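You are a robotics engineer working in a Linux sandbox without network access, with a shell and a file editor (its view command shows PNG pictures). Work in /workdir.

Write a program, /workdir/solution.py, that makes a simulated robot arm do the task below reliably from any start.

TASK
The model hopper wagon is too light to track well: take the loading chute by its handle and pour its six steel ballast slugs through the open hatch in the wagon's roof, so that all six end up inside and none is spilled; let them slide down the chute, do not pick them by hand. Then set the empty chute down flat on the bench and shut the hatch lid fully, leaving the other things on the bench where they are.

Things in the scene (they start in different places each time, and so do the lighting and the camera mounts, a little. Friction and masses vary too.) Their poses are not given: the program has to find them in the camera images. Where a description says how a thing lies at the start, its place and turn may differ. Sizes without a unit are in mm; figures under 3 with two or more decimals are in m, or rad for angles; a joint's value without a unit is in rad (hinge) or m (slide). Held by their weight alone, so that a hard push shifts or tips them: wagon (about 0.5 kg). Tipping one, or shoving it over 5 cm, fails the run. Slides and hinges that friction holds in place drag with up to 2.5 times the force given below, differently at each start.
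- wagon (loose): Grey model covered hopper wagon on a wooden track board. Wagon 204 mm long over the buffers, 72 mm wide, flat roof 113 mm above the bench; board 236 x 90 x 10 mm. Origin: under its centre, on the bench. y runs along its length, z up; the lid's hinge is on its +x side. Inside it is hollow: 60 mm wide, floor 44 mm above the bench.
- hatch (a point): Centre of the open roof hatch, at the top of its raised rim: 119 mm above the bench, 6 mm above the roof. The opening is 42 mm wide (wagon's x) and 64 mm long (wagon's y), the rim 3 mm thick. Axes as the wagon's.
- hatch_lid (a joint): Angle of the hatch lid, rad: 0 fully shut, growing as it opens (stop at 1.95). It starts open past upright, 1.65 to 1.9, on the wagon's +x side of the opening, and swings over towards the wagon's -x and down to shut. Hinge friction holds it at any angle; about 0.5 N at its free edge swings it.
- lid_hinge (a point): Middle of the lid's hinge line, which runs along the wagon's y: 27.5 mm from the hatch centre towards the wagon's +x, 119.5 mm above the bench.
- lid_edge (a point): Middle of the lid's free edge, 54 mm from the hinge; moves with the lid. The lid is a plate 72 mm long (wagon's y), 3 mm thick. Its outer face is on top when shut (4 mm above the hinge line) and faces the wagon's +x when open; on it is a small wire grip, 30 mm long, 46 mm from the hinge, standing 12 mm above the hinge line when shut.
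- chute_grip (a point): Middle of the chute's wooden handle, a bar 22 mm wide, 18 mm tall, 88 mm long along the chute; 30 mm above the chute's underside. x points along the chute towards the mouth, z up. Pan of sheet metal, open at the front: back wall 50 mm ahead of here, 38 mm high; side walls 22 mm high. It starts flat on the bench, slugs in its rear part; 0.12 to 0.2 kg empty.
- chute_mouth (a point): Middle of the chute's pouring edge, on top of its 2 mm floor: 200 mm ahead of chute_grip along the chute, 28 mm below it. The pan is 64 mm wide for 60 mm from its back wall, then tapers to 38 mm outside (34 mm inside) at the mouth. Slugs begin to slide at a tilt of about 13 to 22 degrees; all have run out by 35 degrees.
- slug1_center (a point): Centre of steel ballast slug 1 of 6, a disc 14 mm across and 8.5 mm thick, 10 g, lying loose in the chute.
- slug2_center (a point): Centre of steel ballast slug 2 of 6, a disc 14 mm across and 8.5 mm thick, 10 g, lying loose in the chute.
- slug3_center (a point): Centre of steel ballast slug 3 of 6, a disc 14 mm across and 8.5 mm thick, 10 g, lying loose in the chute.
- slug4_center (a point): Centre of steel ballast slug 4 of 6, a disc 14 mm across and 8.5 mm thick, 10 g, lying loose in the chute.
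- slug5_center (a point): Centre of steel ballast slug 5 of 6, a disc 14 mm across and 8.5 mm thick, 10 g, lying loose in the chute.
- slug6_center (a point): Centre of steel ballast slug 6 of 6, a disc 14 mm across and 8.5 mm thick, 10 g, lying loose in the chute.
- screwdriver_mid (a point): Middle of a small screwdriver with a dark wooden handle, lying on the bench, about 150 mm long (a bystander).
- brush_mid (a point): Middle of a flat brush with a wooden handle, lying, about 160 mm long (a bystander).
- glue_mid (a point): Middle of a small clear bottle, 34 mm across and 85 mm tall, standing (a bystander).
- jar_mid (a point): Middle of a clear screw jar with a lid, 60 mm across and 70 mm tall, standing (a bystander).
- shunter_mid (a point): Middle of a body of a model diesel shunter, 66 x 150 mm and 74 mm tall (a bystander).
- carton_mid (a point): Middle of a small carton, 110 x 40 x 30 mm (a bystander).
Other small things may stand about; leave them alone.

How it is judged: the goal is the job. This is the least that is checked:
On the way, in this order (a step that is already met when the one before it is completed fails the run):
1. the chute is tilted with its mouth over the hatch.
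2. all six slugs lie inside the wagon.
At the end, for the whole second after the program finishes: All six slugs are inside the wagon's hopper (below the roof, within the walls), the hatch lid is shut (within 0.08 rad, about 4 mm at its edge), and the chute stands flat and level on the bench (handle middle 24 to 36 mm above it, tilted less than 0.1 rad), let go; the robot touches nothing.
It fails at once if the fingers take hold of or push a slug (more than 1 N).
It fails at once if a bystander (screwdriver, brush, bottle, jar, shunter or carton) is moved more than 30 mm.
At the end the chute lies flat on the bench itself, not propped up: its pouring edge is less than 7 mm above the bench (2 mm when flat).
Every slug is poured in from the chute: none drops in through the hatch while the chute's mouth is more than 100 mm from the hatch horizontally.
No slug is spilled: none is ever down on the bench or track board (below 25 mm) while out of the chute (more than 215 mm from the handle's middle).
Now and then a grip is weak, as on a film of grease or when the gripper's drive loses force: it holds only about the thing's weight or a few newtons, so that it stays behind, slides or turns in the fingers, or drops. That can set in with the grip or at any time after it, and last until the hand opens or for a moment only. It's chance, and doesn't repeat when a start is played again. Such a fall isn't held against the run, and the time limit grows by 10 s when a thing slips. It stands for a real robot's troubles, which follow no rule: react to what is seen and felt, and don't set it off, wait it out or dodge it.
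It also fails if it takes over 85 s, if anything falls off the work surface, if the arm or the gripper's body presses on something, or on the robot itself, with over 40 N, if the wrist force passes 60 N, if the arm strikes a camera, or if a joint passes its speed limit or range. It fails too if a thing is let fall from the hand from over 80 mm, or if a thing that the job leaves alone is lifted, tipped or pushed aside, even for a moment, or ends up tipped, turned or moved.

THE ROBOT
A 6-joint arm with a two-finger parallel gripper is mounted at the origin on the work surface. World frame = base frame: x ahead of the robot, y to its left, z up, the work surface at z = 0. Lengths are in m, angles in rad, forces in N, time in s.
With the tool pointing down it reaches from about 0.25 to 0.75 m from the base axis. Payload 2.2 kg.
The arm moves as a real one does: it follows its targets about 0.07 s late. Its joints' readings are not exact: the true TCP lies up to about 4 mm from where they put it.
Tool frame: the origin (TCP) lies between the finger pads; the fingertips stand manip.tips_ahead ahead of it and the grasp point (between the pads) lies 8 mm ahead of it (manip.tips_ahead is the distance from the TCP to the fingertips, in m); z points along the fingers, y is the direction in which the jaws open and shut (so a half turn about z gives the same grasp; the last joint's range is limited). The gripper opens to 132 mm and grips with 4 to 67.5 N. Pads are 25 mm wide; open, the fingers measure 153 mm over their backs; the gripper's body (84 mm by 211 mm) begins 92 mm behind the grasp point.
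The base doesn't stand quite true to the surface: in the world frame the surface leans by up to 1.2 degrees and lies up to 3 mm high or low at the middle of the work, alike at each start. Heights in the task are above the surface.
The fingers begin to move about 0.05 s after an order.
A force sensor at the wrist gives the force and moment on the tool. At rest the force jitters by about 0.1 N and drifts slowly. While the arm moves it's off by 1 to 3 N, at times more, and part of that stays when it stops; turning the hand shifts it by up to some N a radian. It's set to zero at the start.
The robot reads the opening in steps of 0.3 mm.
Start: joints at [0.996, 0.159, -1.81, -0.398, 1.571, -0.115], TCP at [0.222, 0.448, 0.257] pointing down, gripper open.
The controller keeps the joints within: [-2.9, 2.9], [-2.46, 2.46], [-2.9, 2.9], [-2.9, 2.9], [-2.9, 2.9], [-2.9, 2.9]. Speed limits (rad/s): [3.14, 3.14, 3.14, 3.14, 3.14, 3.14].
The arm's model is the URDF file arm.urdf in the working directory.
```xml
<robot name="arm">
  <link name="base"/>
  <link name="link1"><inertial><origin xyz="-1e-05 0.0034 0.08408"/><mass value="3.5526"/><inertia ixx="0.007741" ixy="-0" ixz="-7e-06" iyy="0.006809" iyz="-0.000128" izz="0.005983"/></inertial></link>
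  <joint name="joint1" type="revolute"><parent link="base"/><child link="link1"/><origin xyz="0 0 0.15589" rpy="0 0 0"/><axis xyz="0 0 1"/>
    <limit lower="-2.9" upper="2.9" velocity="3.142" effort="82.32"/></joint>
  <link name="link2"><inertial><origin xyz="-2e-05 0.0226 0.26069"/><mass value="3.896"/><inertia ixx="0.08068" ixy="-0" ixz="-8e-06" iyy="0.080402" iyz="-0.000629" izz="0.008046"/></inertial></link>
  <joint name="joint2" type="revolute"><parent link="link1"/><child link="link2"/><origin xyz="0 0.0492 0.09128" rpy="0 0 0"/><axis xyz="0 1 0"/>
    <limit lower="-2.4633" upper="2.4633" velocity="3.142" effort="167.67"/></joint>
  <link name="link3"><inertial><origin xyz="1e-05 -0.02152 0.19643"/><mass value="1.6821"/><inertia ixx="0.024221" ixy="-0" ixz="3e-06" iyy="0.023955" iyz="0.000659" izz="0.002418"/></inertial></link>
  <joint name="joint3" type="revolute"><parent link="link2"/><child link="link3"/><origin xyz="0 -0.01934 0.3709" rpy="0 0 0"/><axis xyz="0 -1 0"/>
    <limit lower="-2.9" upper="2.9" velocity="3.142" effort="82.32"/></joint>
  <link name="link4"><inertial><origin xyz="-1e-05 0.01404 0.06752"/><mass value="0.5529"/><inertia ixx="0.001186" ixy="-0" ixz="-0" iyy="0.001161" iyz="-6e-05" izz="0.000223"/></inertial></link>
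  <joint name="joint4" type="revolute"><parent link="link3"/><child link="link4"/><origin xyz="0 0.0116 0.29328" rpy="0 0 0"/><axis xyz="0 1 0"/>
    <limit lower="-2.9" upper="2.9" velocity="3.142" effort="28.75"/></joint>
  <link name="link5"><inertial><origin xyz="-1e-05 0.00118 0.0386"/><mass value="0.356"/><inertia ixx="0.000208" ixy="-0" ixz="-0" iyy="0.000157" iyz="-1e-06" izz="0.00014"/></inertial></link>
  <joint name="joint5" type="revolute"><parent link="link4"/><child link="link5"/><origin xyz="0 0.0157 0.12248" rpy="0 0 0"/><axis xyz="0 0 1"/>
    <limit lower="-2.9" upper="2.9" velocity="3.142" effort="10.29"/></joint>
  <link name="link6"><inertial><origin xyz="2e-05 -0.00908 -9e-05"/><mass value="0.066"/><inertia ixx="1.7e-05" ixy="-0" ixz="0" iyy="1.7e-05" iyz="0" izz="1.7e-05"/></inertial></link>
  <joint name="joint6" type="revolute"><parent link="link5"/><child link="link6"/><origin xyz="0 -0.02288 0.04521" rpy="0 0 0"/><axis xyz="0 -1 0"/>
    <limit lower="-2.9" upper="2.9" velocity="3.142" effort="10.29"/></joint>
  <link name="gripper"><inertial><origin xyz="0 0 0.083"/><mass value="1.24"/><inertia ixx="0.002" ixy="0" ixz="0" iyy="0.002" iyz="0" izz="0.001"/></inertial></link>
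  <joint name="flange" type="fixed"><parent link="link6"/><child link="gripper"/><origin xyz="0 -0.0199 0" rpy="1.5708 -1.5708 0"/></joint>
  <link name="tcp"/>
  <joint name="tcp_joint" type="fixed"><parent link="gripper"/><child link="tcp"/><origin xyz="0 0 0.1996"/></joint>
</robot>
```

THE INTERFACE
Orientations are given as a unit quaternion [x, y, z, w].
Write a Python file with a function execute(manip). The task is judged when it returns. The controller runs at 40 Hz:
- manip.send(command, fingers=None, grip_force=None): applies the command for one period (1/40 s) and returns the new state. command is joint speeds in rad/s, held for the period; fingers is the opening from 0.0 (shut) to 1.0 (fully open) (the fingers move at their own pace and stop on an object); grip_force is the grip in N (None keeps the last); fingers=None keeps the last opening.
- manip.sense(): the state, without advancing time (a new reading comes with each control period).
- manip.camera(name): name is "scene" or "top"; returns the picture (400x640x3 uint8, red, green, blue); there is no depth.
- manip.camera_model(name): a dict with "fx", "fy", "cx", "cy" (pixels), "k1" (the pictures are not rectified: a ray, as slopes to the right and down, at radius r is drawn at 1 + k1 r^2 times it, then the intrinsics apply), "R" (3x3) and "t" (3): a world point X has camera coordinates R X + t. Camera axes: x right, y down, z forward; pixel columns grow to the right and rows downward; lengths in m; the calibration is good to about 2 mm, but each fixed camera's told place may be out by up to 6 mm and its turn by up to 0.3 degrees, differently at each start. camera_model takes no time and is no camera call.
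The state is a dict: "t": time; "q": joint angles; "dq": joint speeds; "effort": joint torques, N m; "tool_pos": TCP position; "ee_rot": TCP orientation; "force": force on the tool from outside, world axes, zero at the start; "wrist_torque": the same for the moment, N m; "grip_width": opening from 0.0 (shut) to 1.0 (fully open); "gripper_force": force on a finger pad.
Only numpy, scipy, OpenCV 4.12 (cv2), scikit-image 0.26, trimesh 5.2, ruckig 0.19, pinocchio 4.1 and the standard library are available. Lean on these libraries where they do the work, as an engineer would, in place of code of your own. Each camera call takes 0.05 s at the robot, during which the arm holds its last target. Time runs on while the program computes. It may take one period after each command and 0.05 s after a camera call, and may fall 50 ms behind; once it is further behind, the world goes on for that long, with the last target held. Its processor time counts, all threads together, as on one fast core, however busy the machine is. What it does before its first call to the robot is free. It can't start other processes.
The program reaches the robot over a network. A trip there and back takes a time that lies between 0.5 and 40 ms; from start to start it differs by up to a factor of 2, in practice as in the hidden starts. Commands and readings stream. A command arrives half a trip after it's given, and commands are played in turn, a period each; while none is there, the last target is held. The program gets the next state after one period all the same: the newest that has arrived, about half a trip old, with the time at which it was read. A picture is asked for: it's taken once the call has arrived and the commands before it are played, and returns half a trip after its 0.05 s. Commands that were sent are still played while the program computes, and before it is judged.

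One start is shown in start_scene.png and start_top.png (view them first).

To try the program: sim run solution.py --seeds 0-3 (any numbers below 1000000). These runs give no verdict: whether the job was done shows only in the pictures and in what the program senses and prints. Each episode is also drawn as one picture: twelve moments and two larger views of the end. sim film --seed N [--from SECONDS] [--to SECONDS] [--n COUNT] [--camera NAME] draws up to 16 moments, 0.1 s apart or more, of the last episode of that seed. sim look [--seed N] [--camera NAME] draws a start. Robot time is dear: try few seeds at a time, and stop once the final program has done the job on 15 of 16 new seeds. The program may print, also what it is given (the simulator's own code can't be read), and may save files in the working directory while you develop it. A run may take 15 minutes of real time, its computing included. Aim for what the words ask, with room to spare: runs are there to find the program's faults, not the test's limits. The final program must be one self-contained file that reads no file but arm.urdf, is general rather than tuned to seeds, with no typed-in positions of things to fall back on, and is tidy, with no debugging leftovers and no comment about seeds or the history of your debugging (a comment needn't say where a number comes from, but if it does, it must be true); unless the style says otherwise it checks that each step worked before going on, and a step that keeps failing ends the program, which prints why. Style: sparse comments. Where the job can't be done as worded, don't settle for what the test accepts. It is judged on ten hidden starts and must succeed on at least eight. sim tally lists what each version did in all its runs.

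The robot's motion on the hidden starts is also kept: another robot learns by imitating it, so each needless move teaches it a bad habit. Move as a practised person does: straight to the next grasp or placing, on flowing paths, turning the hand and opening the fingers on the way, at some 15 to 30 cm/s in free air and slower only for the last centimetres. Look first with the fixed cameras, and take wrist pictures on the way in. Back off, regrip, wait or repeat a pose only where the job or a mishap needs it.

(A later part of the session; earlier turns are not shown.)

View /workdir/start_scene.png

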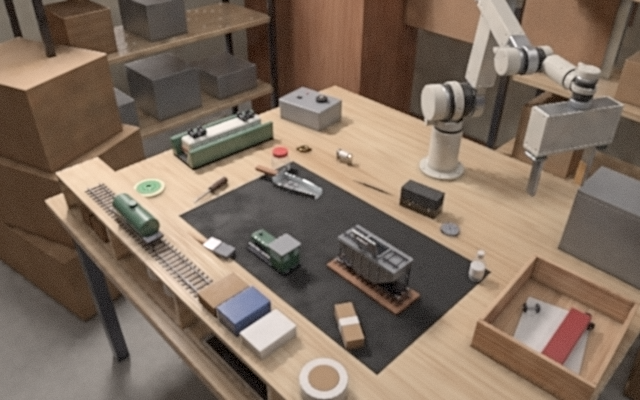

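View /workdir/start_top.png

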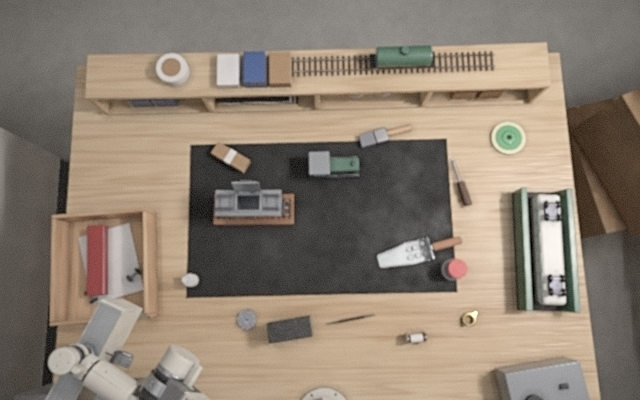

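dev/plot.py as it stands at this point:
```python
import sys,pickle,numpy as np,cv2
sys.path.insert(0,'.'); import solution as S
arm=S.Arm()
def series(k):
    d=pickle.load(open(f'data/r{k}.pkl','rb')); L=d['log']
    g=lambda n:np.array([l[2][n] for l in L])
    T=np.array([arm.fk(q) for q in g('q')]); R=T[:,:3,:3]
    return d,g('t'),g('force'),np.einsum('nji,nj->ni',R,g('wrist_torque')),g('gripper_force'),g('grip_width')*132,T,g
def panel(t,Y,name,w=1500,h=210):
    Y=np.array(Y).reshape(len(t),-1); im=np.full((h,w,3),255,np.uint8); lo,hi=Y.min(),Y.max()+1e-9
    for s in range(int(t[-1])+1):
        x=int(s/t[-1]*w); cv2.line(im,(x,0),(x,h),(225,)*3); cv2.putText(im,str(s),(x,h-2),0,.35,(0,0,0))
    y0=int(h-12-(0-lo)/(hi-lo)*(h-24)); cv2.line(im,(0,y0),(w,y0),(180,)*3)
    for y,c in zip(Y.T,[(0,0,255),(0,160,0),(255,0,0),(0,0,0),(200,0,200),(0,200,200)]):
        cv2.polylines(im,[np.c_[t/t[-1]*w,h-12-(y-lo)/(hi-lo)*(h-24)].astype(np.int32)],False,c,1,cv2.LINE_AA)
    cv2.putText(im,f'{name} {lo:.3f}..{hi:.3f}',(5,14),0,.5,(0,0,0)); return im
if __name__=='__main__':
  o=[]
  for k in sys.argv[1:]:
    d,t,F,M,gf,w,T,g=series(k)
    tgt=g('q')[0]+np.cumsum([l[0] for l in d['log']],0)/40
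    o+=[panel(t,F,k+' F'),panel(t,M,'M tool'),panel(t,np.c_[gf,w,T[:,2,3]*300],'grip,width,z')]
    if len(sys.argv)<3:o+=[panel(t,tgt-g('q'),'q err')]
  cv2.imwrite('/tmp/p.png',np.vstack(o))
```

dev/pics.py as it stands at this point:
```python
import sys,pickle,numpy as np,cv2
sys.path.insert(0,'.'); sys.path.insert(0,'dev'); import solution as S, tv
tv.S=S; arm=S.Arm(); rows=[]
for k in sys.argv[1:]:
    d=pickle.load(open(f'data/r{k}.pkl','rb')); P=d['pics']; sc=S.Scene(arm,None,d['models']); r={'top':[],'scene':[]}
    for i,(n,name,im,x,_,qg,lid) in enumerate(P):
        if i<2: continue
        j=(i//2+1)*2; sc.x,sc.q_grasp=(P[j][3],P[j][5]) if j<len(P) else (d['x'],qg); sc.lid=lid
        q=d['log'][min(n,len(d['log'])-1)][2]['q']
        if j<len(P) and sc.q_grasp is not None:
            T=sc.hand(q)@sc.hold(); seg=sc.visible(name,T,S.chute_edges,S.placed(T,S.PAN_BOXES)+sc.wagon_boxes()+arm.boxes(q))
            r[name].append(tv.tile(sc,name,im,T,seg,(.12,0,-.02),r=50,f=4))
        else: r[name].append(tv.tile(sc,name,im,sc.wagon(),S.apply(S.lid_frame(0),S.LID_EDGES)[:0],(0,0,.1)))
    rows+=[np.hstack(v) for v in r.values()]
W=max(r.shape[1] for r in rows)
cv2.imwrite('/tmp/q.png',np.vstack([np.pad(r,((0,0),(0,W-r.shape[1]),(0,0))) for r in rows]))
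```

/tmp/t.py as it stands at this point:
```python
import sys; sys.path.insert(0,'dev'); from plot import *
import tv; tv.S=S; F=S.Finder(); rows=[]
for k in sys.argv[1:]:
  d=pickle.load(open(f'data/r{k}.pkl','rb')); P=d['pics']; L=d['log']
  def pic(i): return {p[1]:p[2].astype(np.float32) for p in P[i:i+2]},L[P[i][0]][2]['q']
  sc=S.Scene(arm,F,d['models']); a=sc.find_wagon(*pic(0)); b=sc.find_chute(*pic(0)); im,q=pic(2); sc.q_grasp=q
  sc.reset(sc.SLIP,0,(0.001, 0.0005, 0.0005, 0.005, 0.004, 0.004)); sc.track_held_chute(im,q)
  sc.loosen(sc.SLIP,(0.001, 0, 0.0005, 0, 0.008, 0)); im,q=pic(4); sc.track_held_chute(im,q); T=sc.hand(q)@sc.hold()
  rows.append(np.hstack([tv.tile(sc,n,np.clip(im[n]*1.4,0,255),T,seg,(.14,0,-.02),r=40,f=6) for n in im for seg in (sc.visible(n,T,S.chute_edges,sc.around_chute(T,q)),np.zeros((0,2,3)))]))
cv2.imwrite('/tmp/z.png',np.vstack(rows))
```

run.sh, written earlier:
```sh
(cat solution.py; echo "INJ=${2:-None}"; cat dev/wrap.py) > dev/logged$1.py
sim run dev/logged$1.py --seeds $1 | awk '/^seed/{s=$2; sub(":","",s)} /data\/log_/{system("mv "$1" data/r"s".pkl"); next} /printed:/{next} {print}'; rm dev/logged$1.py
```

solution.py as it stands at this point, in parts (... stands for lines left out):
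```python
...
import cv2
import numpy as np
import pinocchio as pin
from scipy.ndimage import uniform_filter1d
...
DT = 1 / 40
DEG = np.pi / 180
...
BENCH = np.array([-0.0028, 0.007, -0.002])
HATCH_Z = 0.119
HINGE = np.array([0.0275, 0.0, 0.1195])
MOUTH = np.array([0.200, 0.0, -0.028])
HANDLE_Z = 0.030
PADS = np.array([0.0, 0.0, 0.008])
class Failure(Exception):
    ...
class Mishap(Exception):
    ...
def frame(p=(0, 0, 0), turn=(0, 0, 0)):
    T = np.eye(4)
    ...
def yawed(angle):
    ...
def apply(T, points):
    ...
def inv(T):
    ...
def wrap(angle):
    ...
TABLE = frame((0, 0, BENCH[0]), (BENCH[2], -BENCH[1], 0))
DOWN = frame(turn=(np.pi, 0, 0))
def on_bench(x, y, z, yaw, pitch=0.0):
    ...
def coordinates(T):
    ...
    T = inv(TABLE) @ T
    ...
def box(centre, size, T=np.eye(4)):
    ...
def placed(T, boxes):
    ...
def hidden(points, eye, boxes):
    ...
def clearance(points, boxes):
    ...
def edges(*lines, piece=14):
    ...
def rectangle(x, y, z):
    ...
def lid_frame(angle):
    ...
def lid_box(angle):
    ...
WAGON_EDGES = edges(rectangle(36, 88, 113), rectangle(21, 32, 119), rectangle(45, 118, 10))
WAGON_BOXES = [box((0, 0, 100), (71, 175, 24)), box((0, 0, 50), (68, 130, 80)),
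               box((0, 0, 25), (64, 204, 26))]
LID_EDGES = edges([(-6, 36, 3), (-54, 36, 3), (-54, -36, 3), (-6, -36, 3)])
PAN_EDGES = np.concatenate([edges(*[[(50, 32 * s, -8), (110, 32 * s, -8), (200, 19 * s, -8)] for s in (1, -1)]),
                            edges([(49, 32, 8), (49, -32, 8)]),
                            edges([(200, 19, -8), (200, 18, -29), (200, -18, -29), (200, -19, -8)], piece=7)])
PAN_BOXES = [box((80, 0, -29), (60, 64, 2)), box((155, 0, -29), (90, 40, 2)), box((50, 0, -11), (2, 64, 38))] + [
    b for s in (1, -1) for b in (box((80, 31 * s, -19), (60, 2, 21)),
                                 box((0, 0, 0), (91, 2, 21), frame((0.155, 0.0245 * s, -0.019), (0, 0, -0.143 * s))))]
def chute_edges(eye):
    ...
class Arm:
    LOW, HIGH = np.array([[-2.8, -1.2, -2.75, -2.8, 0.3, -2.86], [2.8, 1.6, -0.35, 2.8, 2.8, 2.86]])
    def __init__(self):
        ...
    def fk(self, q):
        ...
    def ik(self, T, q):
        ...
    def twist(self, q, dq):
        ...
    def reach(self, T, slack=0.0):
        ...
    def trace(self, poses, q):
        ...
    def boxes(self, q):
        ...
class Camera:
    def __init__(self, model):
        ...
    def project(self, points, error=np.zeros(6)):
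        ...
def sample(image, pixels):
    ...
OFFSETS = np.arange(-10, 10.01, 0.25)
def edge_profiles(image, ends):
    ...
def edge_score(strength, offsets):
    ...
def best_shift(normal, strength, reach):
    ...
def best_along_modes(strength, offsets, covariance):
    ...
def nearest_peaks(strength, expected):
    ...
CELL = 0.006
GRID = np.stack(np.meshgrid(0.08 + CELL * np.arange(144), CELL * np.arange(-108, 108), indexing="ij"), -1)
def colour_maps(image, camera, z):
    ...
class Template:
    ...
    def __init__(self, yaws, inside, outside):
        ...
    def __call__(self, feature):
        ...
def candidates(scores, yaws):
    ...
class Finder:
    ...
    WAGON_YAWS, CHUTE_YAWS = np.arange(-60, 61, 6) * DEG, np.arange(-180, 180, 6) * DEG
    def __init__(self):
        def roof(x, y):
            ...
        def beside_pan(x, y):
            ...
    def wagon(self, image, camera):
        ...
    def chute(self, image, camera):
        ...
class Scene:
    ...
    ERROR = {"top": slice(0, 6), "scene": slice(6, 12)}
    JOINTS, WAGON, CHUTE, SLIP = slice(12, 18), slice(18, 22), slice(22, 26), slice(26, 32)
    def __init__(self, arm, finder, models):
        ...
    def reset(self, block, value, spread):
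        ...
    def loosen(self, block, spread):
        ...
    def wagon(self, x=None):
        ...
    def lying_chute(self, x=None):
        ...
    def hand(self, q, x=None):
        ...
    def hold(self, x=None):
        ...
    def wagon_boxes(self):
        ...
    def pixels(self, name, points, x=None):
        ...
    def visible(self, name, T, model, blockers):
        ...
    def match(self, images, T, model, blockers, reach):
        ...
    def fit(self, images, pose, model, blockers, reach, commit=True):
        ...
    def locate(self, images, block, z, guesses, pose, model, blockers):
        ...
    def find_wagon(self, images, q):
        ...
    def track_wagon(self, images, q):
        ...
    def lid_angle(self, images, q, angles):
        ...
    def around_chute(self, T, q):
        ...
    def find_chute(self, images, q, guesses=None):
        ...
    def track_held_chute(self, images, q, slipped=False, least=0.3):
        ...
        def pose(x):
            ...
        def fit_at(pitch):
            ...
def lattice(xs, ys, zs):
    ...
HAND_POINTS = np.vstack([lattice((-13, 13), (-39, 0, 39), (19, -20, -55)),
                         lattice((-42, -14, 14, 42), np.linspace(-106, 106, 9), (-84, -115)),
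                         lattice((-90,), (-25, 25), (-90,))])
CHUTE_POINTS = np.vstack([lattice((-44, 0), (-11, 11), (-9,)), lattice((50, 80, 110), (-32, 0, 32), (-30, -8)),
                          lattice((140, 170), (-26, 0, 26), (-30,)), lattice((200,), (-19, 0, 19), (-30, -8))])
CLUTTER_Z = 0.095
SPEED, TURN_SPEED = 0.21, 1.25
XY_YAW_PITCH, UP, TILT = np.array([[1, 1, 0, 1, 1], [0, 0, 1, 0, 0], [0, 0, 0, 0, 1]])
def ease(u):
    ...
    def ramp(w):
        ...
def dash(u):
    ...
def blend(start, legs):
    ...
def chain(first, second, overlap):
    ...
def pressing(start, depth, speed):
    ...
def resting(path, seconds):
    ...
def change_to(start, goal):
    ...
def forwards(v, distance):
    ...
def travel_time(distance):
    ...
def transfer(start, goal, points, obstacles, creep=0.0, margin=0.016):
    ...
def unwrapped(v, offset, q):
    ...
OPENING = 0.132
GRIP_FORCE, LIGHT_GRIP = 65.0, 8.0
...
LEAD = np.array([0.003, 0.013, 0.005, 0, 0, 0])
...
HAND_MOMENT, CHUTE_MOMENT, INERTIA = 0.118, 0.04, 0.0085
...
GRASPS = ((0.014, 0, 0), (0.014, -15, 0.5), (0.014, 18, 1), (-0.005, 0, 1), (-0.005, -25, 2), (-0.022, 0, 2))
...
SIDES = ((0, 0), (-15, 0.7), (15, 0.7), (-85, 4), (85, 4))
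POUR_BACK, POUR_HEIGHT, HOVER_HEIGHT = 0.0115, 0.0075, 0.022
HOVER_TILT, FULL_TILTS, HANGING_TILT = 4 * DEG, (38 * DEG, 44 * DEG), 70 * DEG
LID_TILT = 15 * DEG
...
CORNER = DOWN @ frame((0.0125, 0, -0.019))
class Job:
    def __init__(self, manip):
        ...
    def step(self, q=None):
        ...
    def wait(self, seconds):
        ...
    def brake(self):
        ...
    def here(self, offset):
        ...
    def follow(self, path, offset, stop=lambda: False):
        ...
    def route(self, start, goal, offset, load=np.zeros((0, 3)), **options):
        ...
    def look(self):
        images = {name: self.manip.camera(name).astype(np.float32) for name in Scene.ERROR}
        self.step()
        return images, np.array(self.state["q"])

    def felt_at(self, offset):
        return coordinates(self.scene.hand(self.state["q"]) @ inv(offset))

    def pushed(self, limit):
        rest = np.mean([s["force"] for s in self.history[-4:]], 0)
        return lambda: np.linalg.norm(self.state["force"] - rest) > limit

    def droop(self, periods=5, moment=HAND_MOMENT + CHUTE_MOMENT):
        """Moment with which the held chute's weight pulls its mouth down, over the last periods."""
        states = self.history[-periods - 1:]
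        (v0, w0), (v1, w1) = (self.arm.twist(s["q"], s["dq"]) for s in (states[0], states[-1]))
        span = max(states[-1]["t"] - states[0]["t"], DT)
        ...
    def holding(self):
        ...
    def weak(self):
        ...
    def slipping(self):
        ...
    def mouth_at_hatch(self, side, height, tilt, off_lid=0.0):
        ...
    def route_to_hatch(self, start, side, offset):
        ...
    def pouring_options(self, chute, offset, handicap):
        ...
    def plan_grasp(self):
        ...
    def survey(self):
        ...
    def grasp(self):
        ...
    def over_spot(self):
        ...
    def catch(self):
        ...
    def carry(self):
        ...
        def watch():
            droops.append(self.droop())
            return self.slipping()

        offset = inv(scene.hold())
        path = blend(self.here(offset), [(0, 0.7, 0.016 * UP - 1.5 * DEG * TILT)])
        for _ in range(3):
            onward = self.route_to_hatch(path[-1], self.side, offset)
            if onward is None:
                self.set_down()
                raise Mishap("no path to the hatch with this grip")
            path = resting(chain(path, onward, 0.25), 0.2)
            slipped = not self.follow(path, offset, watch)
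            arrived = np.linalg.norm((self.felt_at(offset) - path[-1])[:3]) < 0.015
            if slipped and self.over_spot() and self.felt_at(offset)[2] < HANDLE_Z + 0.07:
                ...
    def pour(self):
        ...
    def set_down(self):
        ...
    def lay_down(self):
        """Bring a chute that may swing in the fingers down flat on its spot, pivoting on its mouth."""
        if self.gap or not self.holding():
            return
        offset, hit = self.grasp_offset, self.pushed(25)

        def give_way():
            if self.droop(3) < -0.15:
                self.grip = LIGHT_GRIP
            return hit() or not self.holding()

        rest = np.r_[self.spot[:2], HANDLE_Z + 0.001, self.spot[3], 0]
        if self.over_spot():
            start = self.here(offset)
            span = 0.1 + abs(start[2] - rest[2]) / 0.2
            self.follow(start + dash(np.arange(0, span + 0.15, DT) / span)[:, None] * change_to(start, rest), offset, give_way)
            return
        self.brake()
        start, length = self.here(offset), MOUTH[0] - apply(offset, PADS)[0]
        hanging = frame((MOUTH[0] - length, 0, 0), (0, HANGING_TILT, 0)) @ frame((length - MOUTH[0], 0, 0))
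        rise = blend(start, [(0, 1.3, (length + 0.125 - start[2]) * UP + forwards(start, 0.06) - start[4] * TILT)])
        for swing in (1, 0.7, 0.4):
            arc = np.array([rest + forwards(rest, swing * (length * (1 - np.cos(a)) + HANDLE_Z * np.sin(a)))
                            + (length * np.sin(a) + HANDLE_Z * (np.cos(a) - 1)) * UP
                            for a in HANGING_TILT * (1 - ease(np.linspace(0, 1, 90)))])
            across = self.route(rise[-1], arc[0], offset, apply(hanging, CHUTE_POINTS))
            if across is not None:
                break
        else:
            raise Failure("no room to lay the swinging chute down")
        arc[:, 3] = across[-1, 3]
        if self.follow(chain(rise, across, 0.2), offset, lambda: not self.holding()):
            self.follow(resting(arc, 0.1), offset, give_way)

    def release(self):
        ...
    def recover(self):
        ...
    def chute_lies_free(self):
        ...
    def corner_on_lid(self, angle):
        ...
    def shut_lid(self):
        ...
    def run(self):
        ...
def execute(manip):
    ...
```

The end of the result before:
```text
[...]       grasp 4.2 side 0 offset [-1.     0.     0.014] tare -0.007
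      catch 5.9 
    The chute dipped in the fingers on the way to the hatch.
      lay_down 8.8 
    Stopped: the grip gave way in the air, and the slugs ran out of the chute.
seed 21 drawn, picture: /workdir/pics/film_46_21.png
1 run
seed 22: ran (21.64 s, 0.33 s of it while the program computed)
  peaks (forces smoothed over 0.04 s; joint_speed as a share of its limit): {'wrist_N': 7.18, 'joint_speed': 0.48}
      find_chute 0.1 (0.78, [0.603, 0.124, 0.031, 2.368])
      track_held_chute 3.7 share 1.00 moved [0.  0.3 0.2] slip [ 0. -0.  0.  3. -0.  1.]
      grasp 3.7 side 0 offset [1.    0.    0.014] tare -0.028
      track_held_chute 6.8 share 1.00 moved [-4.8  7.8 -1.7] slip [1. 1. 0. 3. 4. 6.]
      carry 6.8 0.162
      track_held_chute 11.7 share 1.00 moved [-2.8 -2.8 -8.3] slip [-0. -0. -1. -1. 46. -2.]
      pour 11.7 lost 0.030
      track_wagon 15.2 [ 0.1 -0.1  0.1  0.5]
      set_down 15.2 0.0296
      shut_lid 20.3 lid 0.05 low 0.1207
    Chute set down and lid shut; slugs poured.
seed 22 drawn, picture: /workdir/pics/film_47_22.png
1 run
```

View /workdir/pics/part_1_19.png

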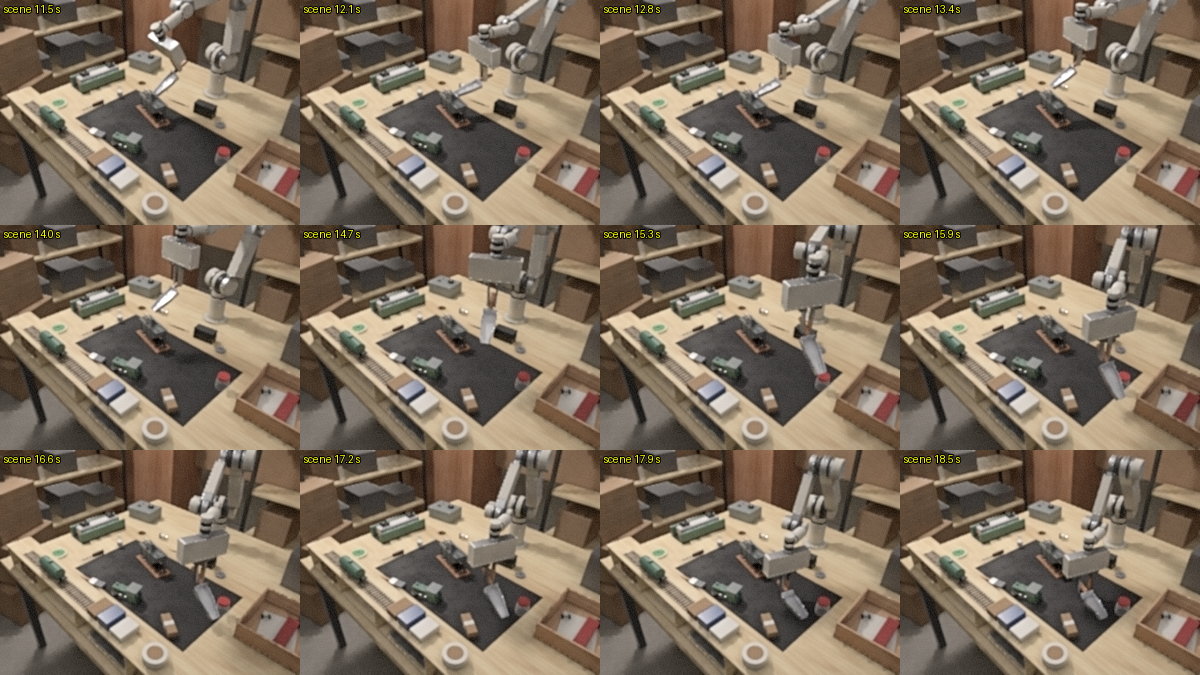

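```bash
cd /workdir; python dev/plot.py 21 18; python dev/pics.py 18; sim film --seed 21 --from 4.9 --to 8.8 --n 16 --camera scene; cat > /tmp/t.py <<'E'
import sys; sys.path.insert(0,'dev'); from plot import *
np.set_printoptions(precision=3,suppress=True,linewidth=200)
for k,a,b in((21,4.9,5.3),(18,14.8,15.7)):
  d,t,F,M,gf,w,T,g=series(k); print(k)
  for i in range(len(t)):
    if a<t[i]<b: print('%.3f'%t[i],F[i],M[i],gf[i].round(1),w[i].round(1),(T[i,:3,3]*1000).round(1),np.degrees(np.arcsin(T[i,2,0])).round(2))
E
python /tmp/t.py
```

View /tmp/q.png

View /workdir/pics/part_2_21.png

View /tmp/p.png

```text
picture: /workdir/pics/part_2_21.png
21
4.925 [-0.697  1.688 -1.478] [ 0.071  0.217 -0.007] 64.4 21.8 [ 414.3 -112.4   87.7] -1.59
4.950 [-0.09   0.54  -1.794] [ 0.034  0.176 -0.003] 64.4 21.8 [ 414.7 -112.5   94.9] -1.67
4.975 [ 0.424  0.736 -1.202] [ 0.031  0.135 -0.01 ] 64.4 21.8 [ 415.1 -112.5  102.2] -1.74
5.000 [ 0.419 -0.665 -0.33 ] [ 0.024  0.114 -0.011] 64.4 21.8 [ 415.5 -112.3  109.4] -1.79
5.025 [ 0.786 -0.126 -0.341] [0.032 0.097 0.002] 64.4 21.8 [ 415.7 -111.9  116.4] -1.83
5.050 [-0.021 -0.214 -0.3  ] [ 0.2   -0.083  0.047] 4.8 22.1 [ 415.8 -111.2  123.3] -1.86
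5.075 [ 1.302  0.551 -0.626] [-0.175  0.01  -0.1  ] 4.9 22.1 [ 415.8 -110.2  130.1] -1.87
5.100 [-0.194  5.4   -3.116] [0.109 0.722 0.069] 5.0 21.8 [ 416.  -110.2  137.1] -2.33
5.125 [0.424 3.374 0.845] [-0.023  0.357 -0.042] 5.0 21.8 [ 417.2 -114.4  145.3] -4.28
5.150 [-0.801  2.795 -0.793] [0.335 0.356 0.044] 5.0 21.8 [ 420.  -121.2  153.8] -7.21
5.175 [1.554 0.788 1.729] [-0.069  0.169 -0.029] 5.0 21.8 [ 424.  -128.9  162. ] -10.58
5.200 [ 1.346 -0.519 -1.089] [-0.036  0.295 -0.007] 5.0 21.8 [ 427.6 -136.6  169.2] -13.97
5.225 [-2.311  1.822  5.051] [ 0.14   1.251 -0.089] 5.1 22.1 [ 430.5 -143.8  175.4] -17.22
5.250 [-0.613  1.077 -0.999] [-0.073  0.481 -0.003] 5.0 21.8 [ 432.6 -150.6  180.4] -20.3
5.275 [-0.171  1.105 -2.138] [ 0.066  0.654 -0.022] 5.0 21.8 [ 434.1 -157.2  184.6] -23.23
18
14.808 [-0.435 -0.455 -2.674] [ 0.046 -0.204 -0.012] 64.9 21.5 [528.  206.7  43.7] 0.45
14.833 [-0.263 -0.378 -2.133] [ 0.043 -0.213 -0.01 ] 64.9 21.5 [528.  206.7  44.9] 0.53
14.858 [-0.165  0.082 -2.278] [ 0.05  -0.211 -0.01 ] 64.9 21.5 [528.1 206.8  46.2] 0.62
14.883 [ 0.165 -0.404 -2.272] [ 0.033 -0.199 -0.018] 64.9 21.5 [528.3 206.8  47.5] 0.71
14.908 [ 0.249 -0.39  -2.696] [ 0.024 -0.204 -0.006] 64.9 21.5 [528.5 206.9  48.8] 0.8
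14.933 [ 0.071 -0.304 -2.378] [ 0.026 -0.211 -0.01 ] 64.9 21.5 [528.6 206.9  50.1] 0.89
14.958 [ 0.023 -0.433 -2.427] [ 0.025 -0.21  -0.004] 64.9 21.5 [528.7 206.9  51.4] 0.98
14.983 [ 0.316 -0.233 -2.514] [ 0.005 -0.218  0.007] 64.9 21.5 [528.7 206.9  52.7] 1.06
15.008 [-1.151 -0.235 -3.058] [ 0.151 -0.002  0.005] 65.0 21.5 [528.6 206.9  54.2] 1.14
15.033 [ 0.714 -0.672 -2.614] [-0.074  0.006  0.009] 27.4 21.8 [528.4 206.9  56.1] 1.22
15.058 [ 1.308 -1.038 -2.539] [-0.101 -0.017 -0.004] 14.5 21.8 [527.9 206.8  58.6] 1.27
15.083 [-2.026 -2.214  1.286] [ 0.405 -0.338 -0.071] 65.2 21.5 [527.8 206.6  61.6] 1.28
15.108 [0.906 1.128 6.093] [-0.144  0.144  0.014] 65.0 21.5 [528.3 206.8  62.9] 1.29
15.133 [-1.792 -0.313 -0.463] [ 0.258 -0.136 -0.029] 65.0 21.5 [528.7 206.1  61.8] 1.14
15.158 [ 0.359 -1.605  4.02 ] [ 0.26   0.381 -0.213] 65.0 21.5 [529.5 205.5  59.6] 0.97
15.183 [ 0.366 -2.46   3.776] [ 0.242  0.475 -0.125] 65.0 21.5 [529.9 205.1  56.6] 0.83
15.208 [ 0.839  0.115 -0.007] [-0.026  0.124 -0.027] 7.9 21.8 [530.1 204.4  53.1] 0.59
15.233 [-0.064 -1.585 -1.176] [ 0.069 -0.101 -0.038] 8.0 21.8 [529.8 203.8  49.5] 0.36
15.258 [ 0.374 -0.607 -2.312] [-0.057 -0.048  0.044] 8.0 21.8 [529.2 203.5  46.3] 0.18
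15.283 [-0.961 -0.813  2.036] [-0.201 -0.073  0.069] 8.0 21.8 [528.7 203.3  43.7] 0.06
15.308 [-0.435 -4.495  7.397] [ 0.319 -0.779 -0.054] 8.0 21.8 [528.9 203.   42.6] -0.07
15.333 [-1.671 -3.49   4.578] [ 0.404 -0.562 -0.051] 8.0 21.8 [529.1 203.2  42. ] -0.11
15.358 [-1.712 -2.569  5.321] [ 0.604 -0.39  -0.117] 8.0 21.8 [529.4 203.5  42. ] -0.09
15.383 [-1.246 -1.883  1.08 ] [ 0.315 -0.245 -0.052] 8.0 21.8 [529.8 203.9  42.2] -0.08
15.408 [-0.81  -0.965  0.309] [ 0.232 -0.215 -0.026] 8.0 21.8 [530.1 204.4  42.5] -0.07
15.433 [-0.514 -1.15   1.624] [ 0.231 -0.307 -0.05 ] 8.0 21.8 [530.3 204.8  42.7] -0.06
15.458 [-0.421 -1.521  1.294] [ 0.171 -0.339 -0.033] 8.0 21.8 [530.4 205.2  42.7] -0.06
15.483 [-0.02  -0.365  0.573] [-0.016 -0.025 -0.009] 0.0 22.9 [530.5 205.5  42.7] -0.05
15.508 [ 0.09  -0.043  0.158] [ 0.024  0.01  -0.013] 0.0 26.4 [530.4 205.9  42.7] -0.05
15.533 [-0.151 -0.415  0.208] [ 0.028  0.01  -0.006] 0.0 31.5 [530.4 206.2  42.6] -0.05
15.558 [-0.104  0.023  0.26 ] [ 0.039  0.001 -0.014] 0.0 37.2 [530.3 206.5  42.5] -0.05
15.583 [-0.032 -0.309  0.057] [ 0.029  0.003 -0.02 ] 0.0 43.6 [530.2 206.7  42.3] -0.05
15.608 [ 0.052 -0.285  0.14 ] [ 0.038  0.001 -0.015] 0.0 48.7 [530.2 206.9  42.2] -0.06
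```

```text
read_image /tmp/q.png failed: ret.returncode=1, ret.stderr=b'convert: the picture is 4400x800 pixels; each side may be at most 4096\n'
```

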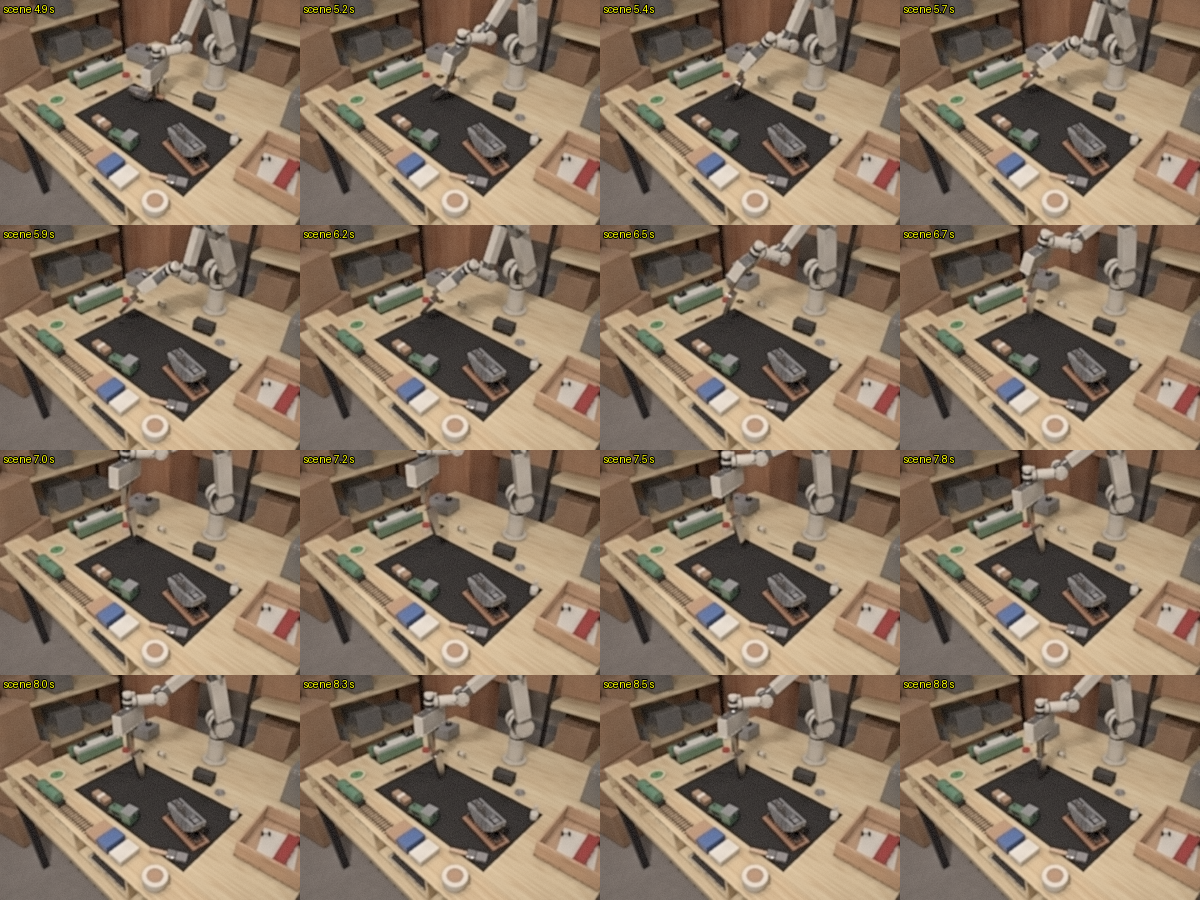

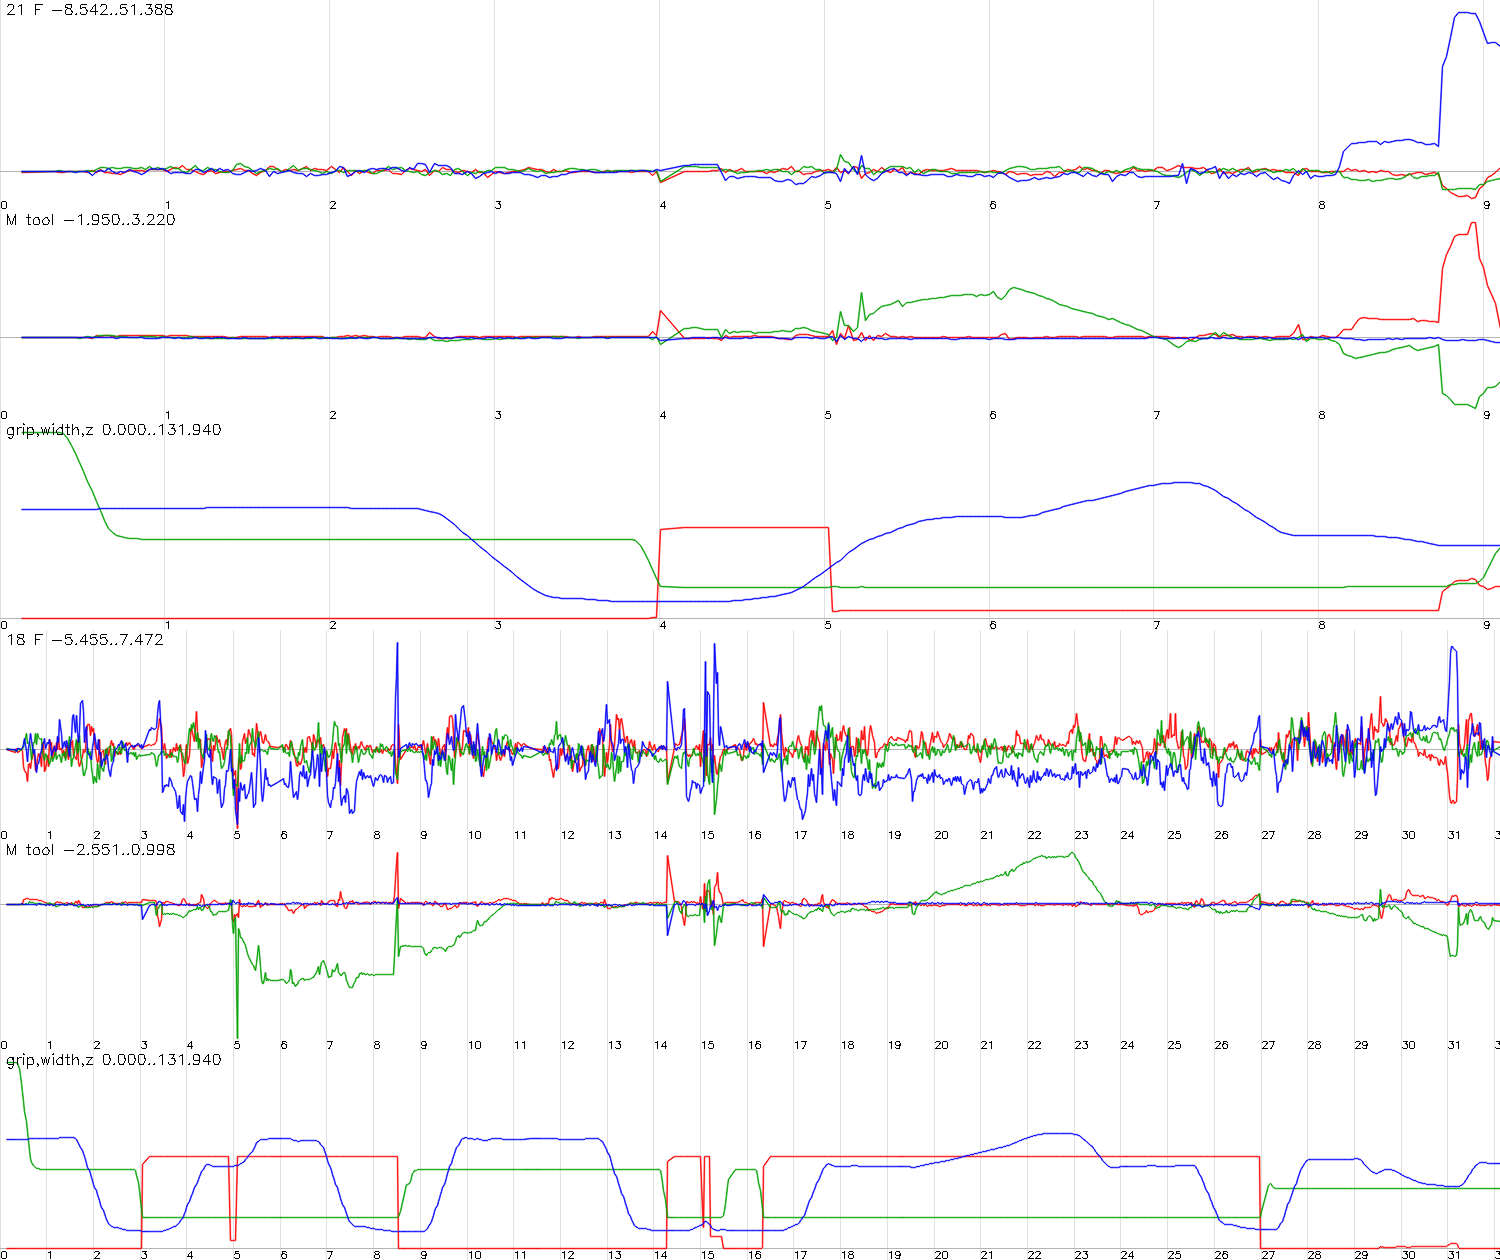

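```bash
cd /workdir; python - <<'E'
s=open('dev/p2.py').read()
s=s.replace("if slipped and self.over_spot() and self.felt_at(offset)[2] < HANDLE_Z + 0.07:","if slipped and not arrived and self.over_spot():")
s=s.replace("span = 0.1 + abs(start[2] - rest[2]) / 0.2","span = 0.1 + abs(start[2] - rest[2]) / 0.28")
s=s.replace('''    def pushed(self, limit):
        rest = np.mean([s["force"] for s in self.history[-4:]], 0)
        return lambda: np.linalg.norm(self.state["force"] - rest) > limit
''','''    def pushed(self, limit, periods=1):
        """A test of whether the wrist force has changed by limit from what it is now."""
        def force(count):
            return np.mean([s["force"] for s in self.history[-count:]], 0)

        rest = force(4)
        return lambda: np.linalg.norm(force(periods) - rest) > limit
''')
s=s.replace("offset, hit = self.grasp_offset, self.pushed(25)","offset, hit, jammed = self.grasp_offset, self.pushed(22), self.pushed(9, 8)").replace("return hit() or not self.holding()","return hit() or jammed() or not self.holding()")
s=s.replace("+ forwards(start, 0.06) - start[4] * TILT)])","+ forwards(start, 0.06) - (start[4] + lean) * TILT)])")
s=s.replace("start, length = self.here(offset), MOUTH[0] - apply(offset, PADS)[0]","start, length, lean = self.here(offset), MOUTH[0] - apply(offset, PADS)[0], 20 * DEG")
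s=s.replace("(0, HANGING_TILT, 0)) @","(0, HANGING_TILT + lean, 0)) @")
s=s.replace("(np.cos(a) - 1)) * UP\n","(np.cos(a) - 1)) * UP - lean * a / HANGING_TILT * TILT\n")
open('dev/p2.py','w').write(s)
E
cat dev/p1.py dev/p2.py > solution.py; sed -i 's/lambda s,l:/lambda s,l,p=1:/' dev/plan.py
cat > dev/ends.py <<'E'
import sys,glob,cv2,numpy as np,re
o=[]
for k in sys.argv[1:]:
    f=max(glob.glob(f'pics/film_*_{k}.png'),key=lambda f:int(f.split('_')[1])); im=cv2.imread(f)[675:]
    im=cv2.resize(im[110:370,100:500],None,fx=1.6,fy=1.6,interpolation=cv2.INTER_CUBIC); im=(255*(im/255)**.8).astype(np.uint8); cv2.putText(im,k,(5,25),0,.9,(0,0,255),2); o.append(im)
while len(o)%3: o.append(o[0]*0)
cv2.imwrite('/tmp/e.png',np.vstack([np.hstack(o[i:i+3]) for i in range(0,len(o),3)]))
E
export OMP_NUM_THREADS=1; python dev/plan.py 4 60 lay & bash dev/run.sh 21 '("carry",0.85,99,5)'; bash dev/run.sh 23 '("carry",1.0,0.15,5)';  bash dev/run.sh 3 '("set_down",0.9,0.35,4)'; wait; python dev/ends.py 17 18 19 20 21 22 23 3 13
```

View /tmp/e.png

```text
seed 21: ran (24.12 s, 0.18 s of it while the program computed)
  peaks (forces smoothed over 0.04 s; joint_speed as a share of its limit): {'wrist_N': 7.69, 'joint_speed': 0.64}
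      find_chute 0.1 (0.79, [0.415, -0.099, 0.03, -1.312])
      track_held_chute 4.2 share 1.00 moved [ 2.3  0.5 -0.6] slip [ 0.  0. -0. -2.  1. -2.]
      grasp 4.2 side 0 offset [-1.     0.     0.014] tare -0.004
    Mishap at 5.0 s: the chute slipped as it was lifted.
      lay_down 5.6 
      find_chute 6.0 (0.68, [0.42, -0.098, 0.03, -1.31])
      track_held_chute 6.7 share 1.00 moved [ 0.  -0.1 -0.3] slip [-0.  0. -0. -1. -0. -1.]
      grasp 6.7 side 0 offset [-1.     0.     0.014] tare 0.013
      track_held_chute 9.7 share 1.00 moved [2.2 0.6 2.8] slip [  0.   0.   0.  -1. -11.  -1.]
      carry 9.7 0.129
      track_held_chute 14.5 share 1.00 moved [-0.1  1.  -3.5] slip [ 0.  0. -0. -1.  6. -1.]
      pour 14.5 lost 0.027
      track_wagon 17.7 [-0.3  0.4  0.1 -1.5]
      set_down 17.7 0.029
      shut_lid 22.8 lid 0.10 low 0.1215
    Chute set down and lid shut; slugs poured.
seed 21 drawn, picture: /workdir/pics/film_48_21.png
1 run
seed 23: ran (23.98 s, 0.25 s of it while the program computed)
  peaks (forces smoothed over 0.04 s; joint_speed as a share of its limit): {'wrist_N': 8.51, 'joint_speed': 0.52}
      find_chute 0.1 (0.9, [0.381, -0.277, 0.03, 0.895])
      track_held_chute 4.9 share 1.00 moved [-0.3  0.8  0.6] slip [ 0.  0.  0. -0. -1. -1.]
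      grasp 4.9 side 0 offset [1.    0.    0.014] tare -0.000
    Mishap at 4.9 s: the chute slipped as it was lifted.
      lay_down 5.2 
      find_chute 5.5 (0.92, [0.382, -0.276, 0.03, 0.889])
      track_held_chute 6.3 share 1.00 moved [ 0.   0.3 -0.1] slip [ 0.  0. -0.  0.  0. -0.]
      grasp 6.3 side 0 offset [1.    0.    0.014] tare 0.005
      track_held_chute 9.4 share 1.00 moved [-2.6  4.3 -0.2] slip [ 0.  0. -0. -0.  5.  1.]
      carry 9.4 0.118
      track_held_chute 14.2 share 1.00 moved [-1.  -0.9 -4.9] slip [-0.  0. -0. -1. 27.  0.]
      pour 14.2 lost 0.033
      track_wagon 17.6 [0.1 0.  0.  0.7]
      set_down 17.6 0.0294
      shut_lid 22.7 lid 0.05 low 0.1217
    Chute set down and lid shut; slugs poured.
seed 23 drawn, picture: /workdir/pics/film_49_23.png
1 run
seed 3: ran (29.9 s, 0.3 s of it while the program computed)
  peaks (forces smoothed over 0.04 s; joint_speed as a share of its limit): {'wrist_N': 6.39, 'joint_speed': 0.7}
      find_chute 0.1 (0.72, [0.648, 0.003, 0.03, 2.441])
      track_held_chute 4.3 share 1.00 moved [ 3.   3.8 -1.1] slip [ 0. -0. -0.  0.  1.  1.]
      grasp 4.3 side 15 offset [ 0.951 -0.309  0.016] tare -0.023
      track_held_chute 7.3 share 1.00 moved [3.7 3.5 1. ] slip [ 1.  0.  0.  0. -1.  5.]
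      carry 7.3 0.153
      track_held_chute 12.1 share 1.00 moved [-0.5 -1.  -4.1] slip [ 1.  0. -0.  0. 17.  5.]
    The chute feels no lighter after pouring.
      track_held_chute 16.9 share 1.00 moved [ 0.5 -0.4 -0.6] slip [ 1.  0. -1. -0. 18.  4.]
      pour 16.9 lost -0.009
    Mishap at 17.9 s: the empty chute slipped.
      lay_down 23.1 
      find_chute 23.4 (0.72, [0.645, 0.006, 0.03, 2.428])
      shut_lid 28.6 lid 0.00 low 0.1217
    Chute set down and lid shut; slugs poured.
seed 3 drawn, picture: /workdir/pics/film_50_3.png
1 run
Traceback (most recent call last):
  File "/workdir/dev/plan.py", line 24, in <module>
    for f in (j.grasp,j.carry,j.pour,j.set_down if len(sys.argv)<4 else j.lay_down,j.shut_lid): f()
                                                                                                ~^^
  File "/workdir/solution.py", line 768, in grasp
    self.tare += self.droop(3, HAND_MOMENT)
                 ~~~~~~~~~~^^^^^^^^^^^^^^^^
TypeError: <lambda>() takes from 1 to 2 positional arguments but 3 were given
```

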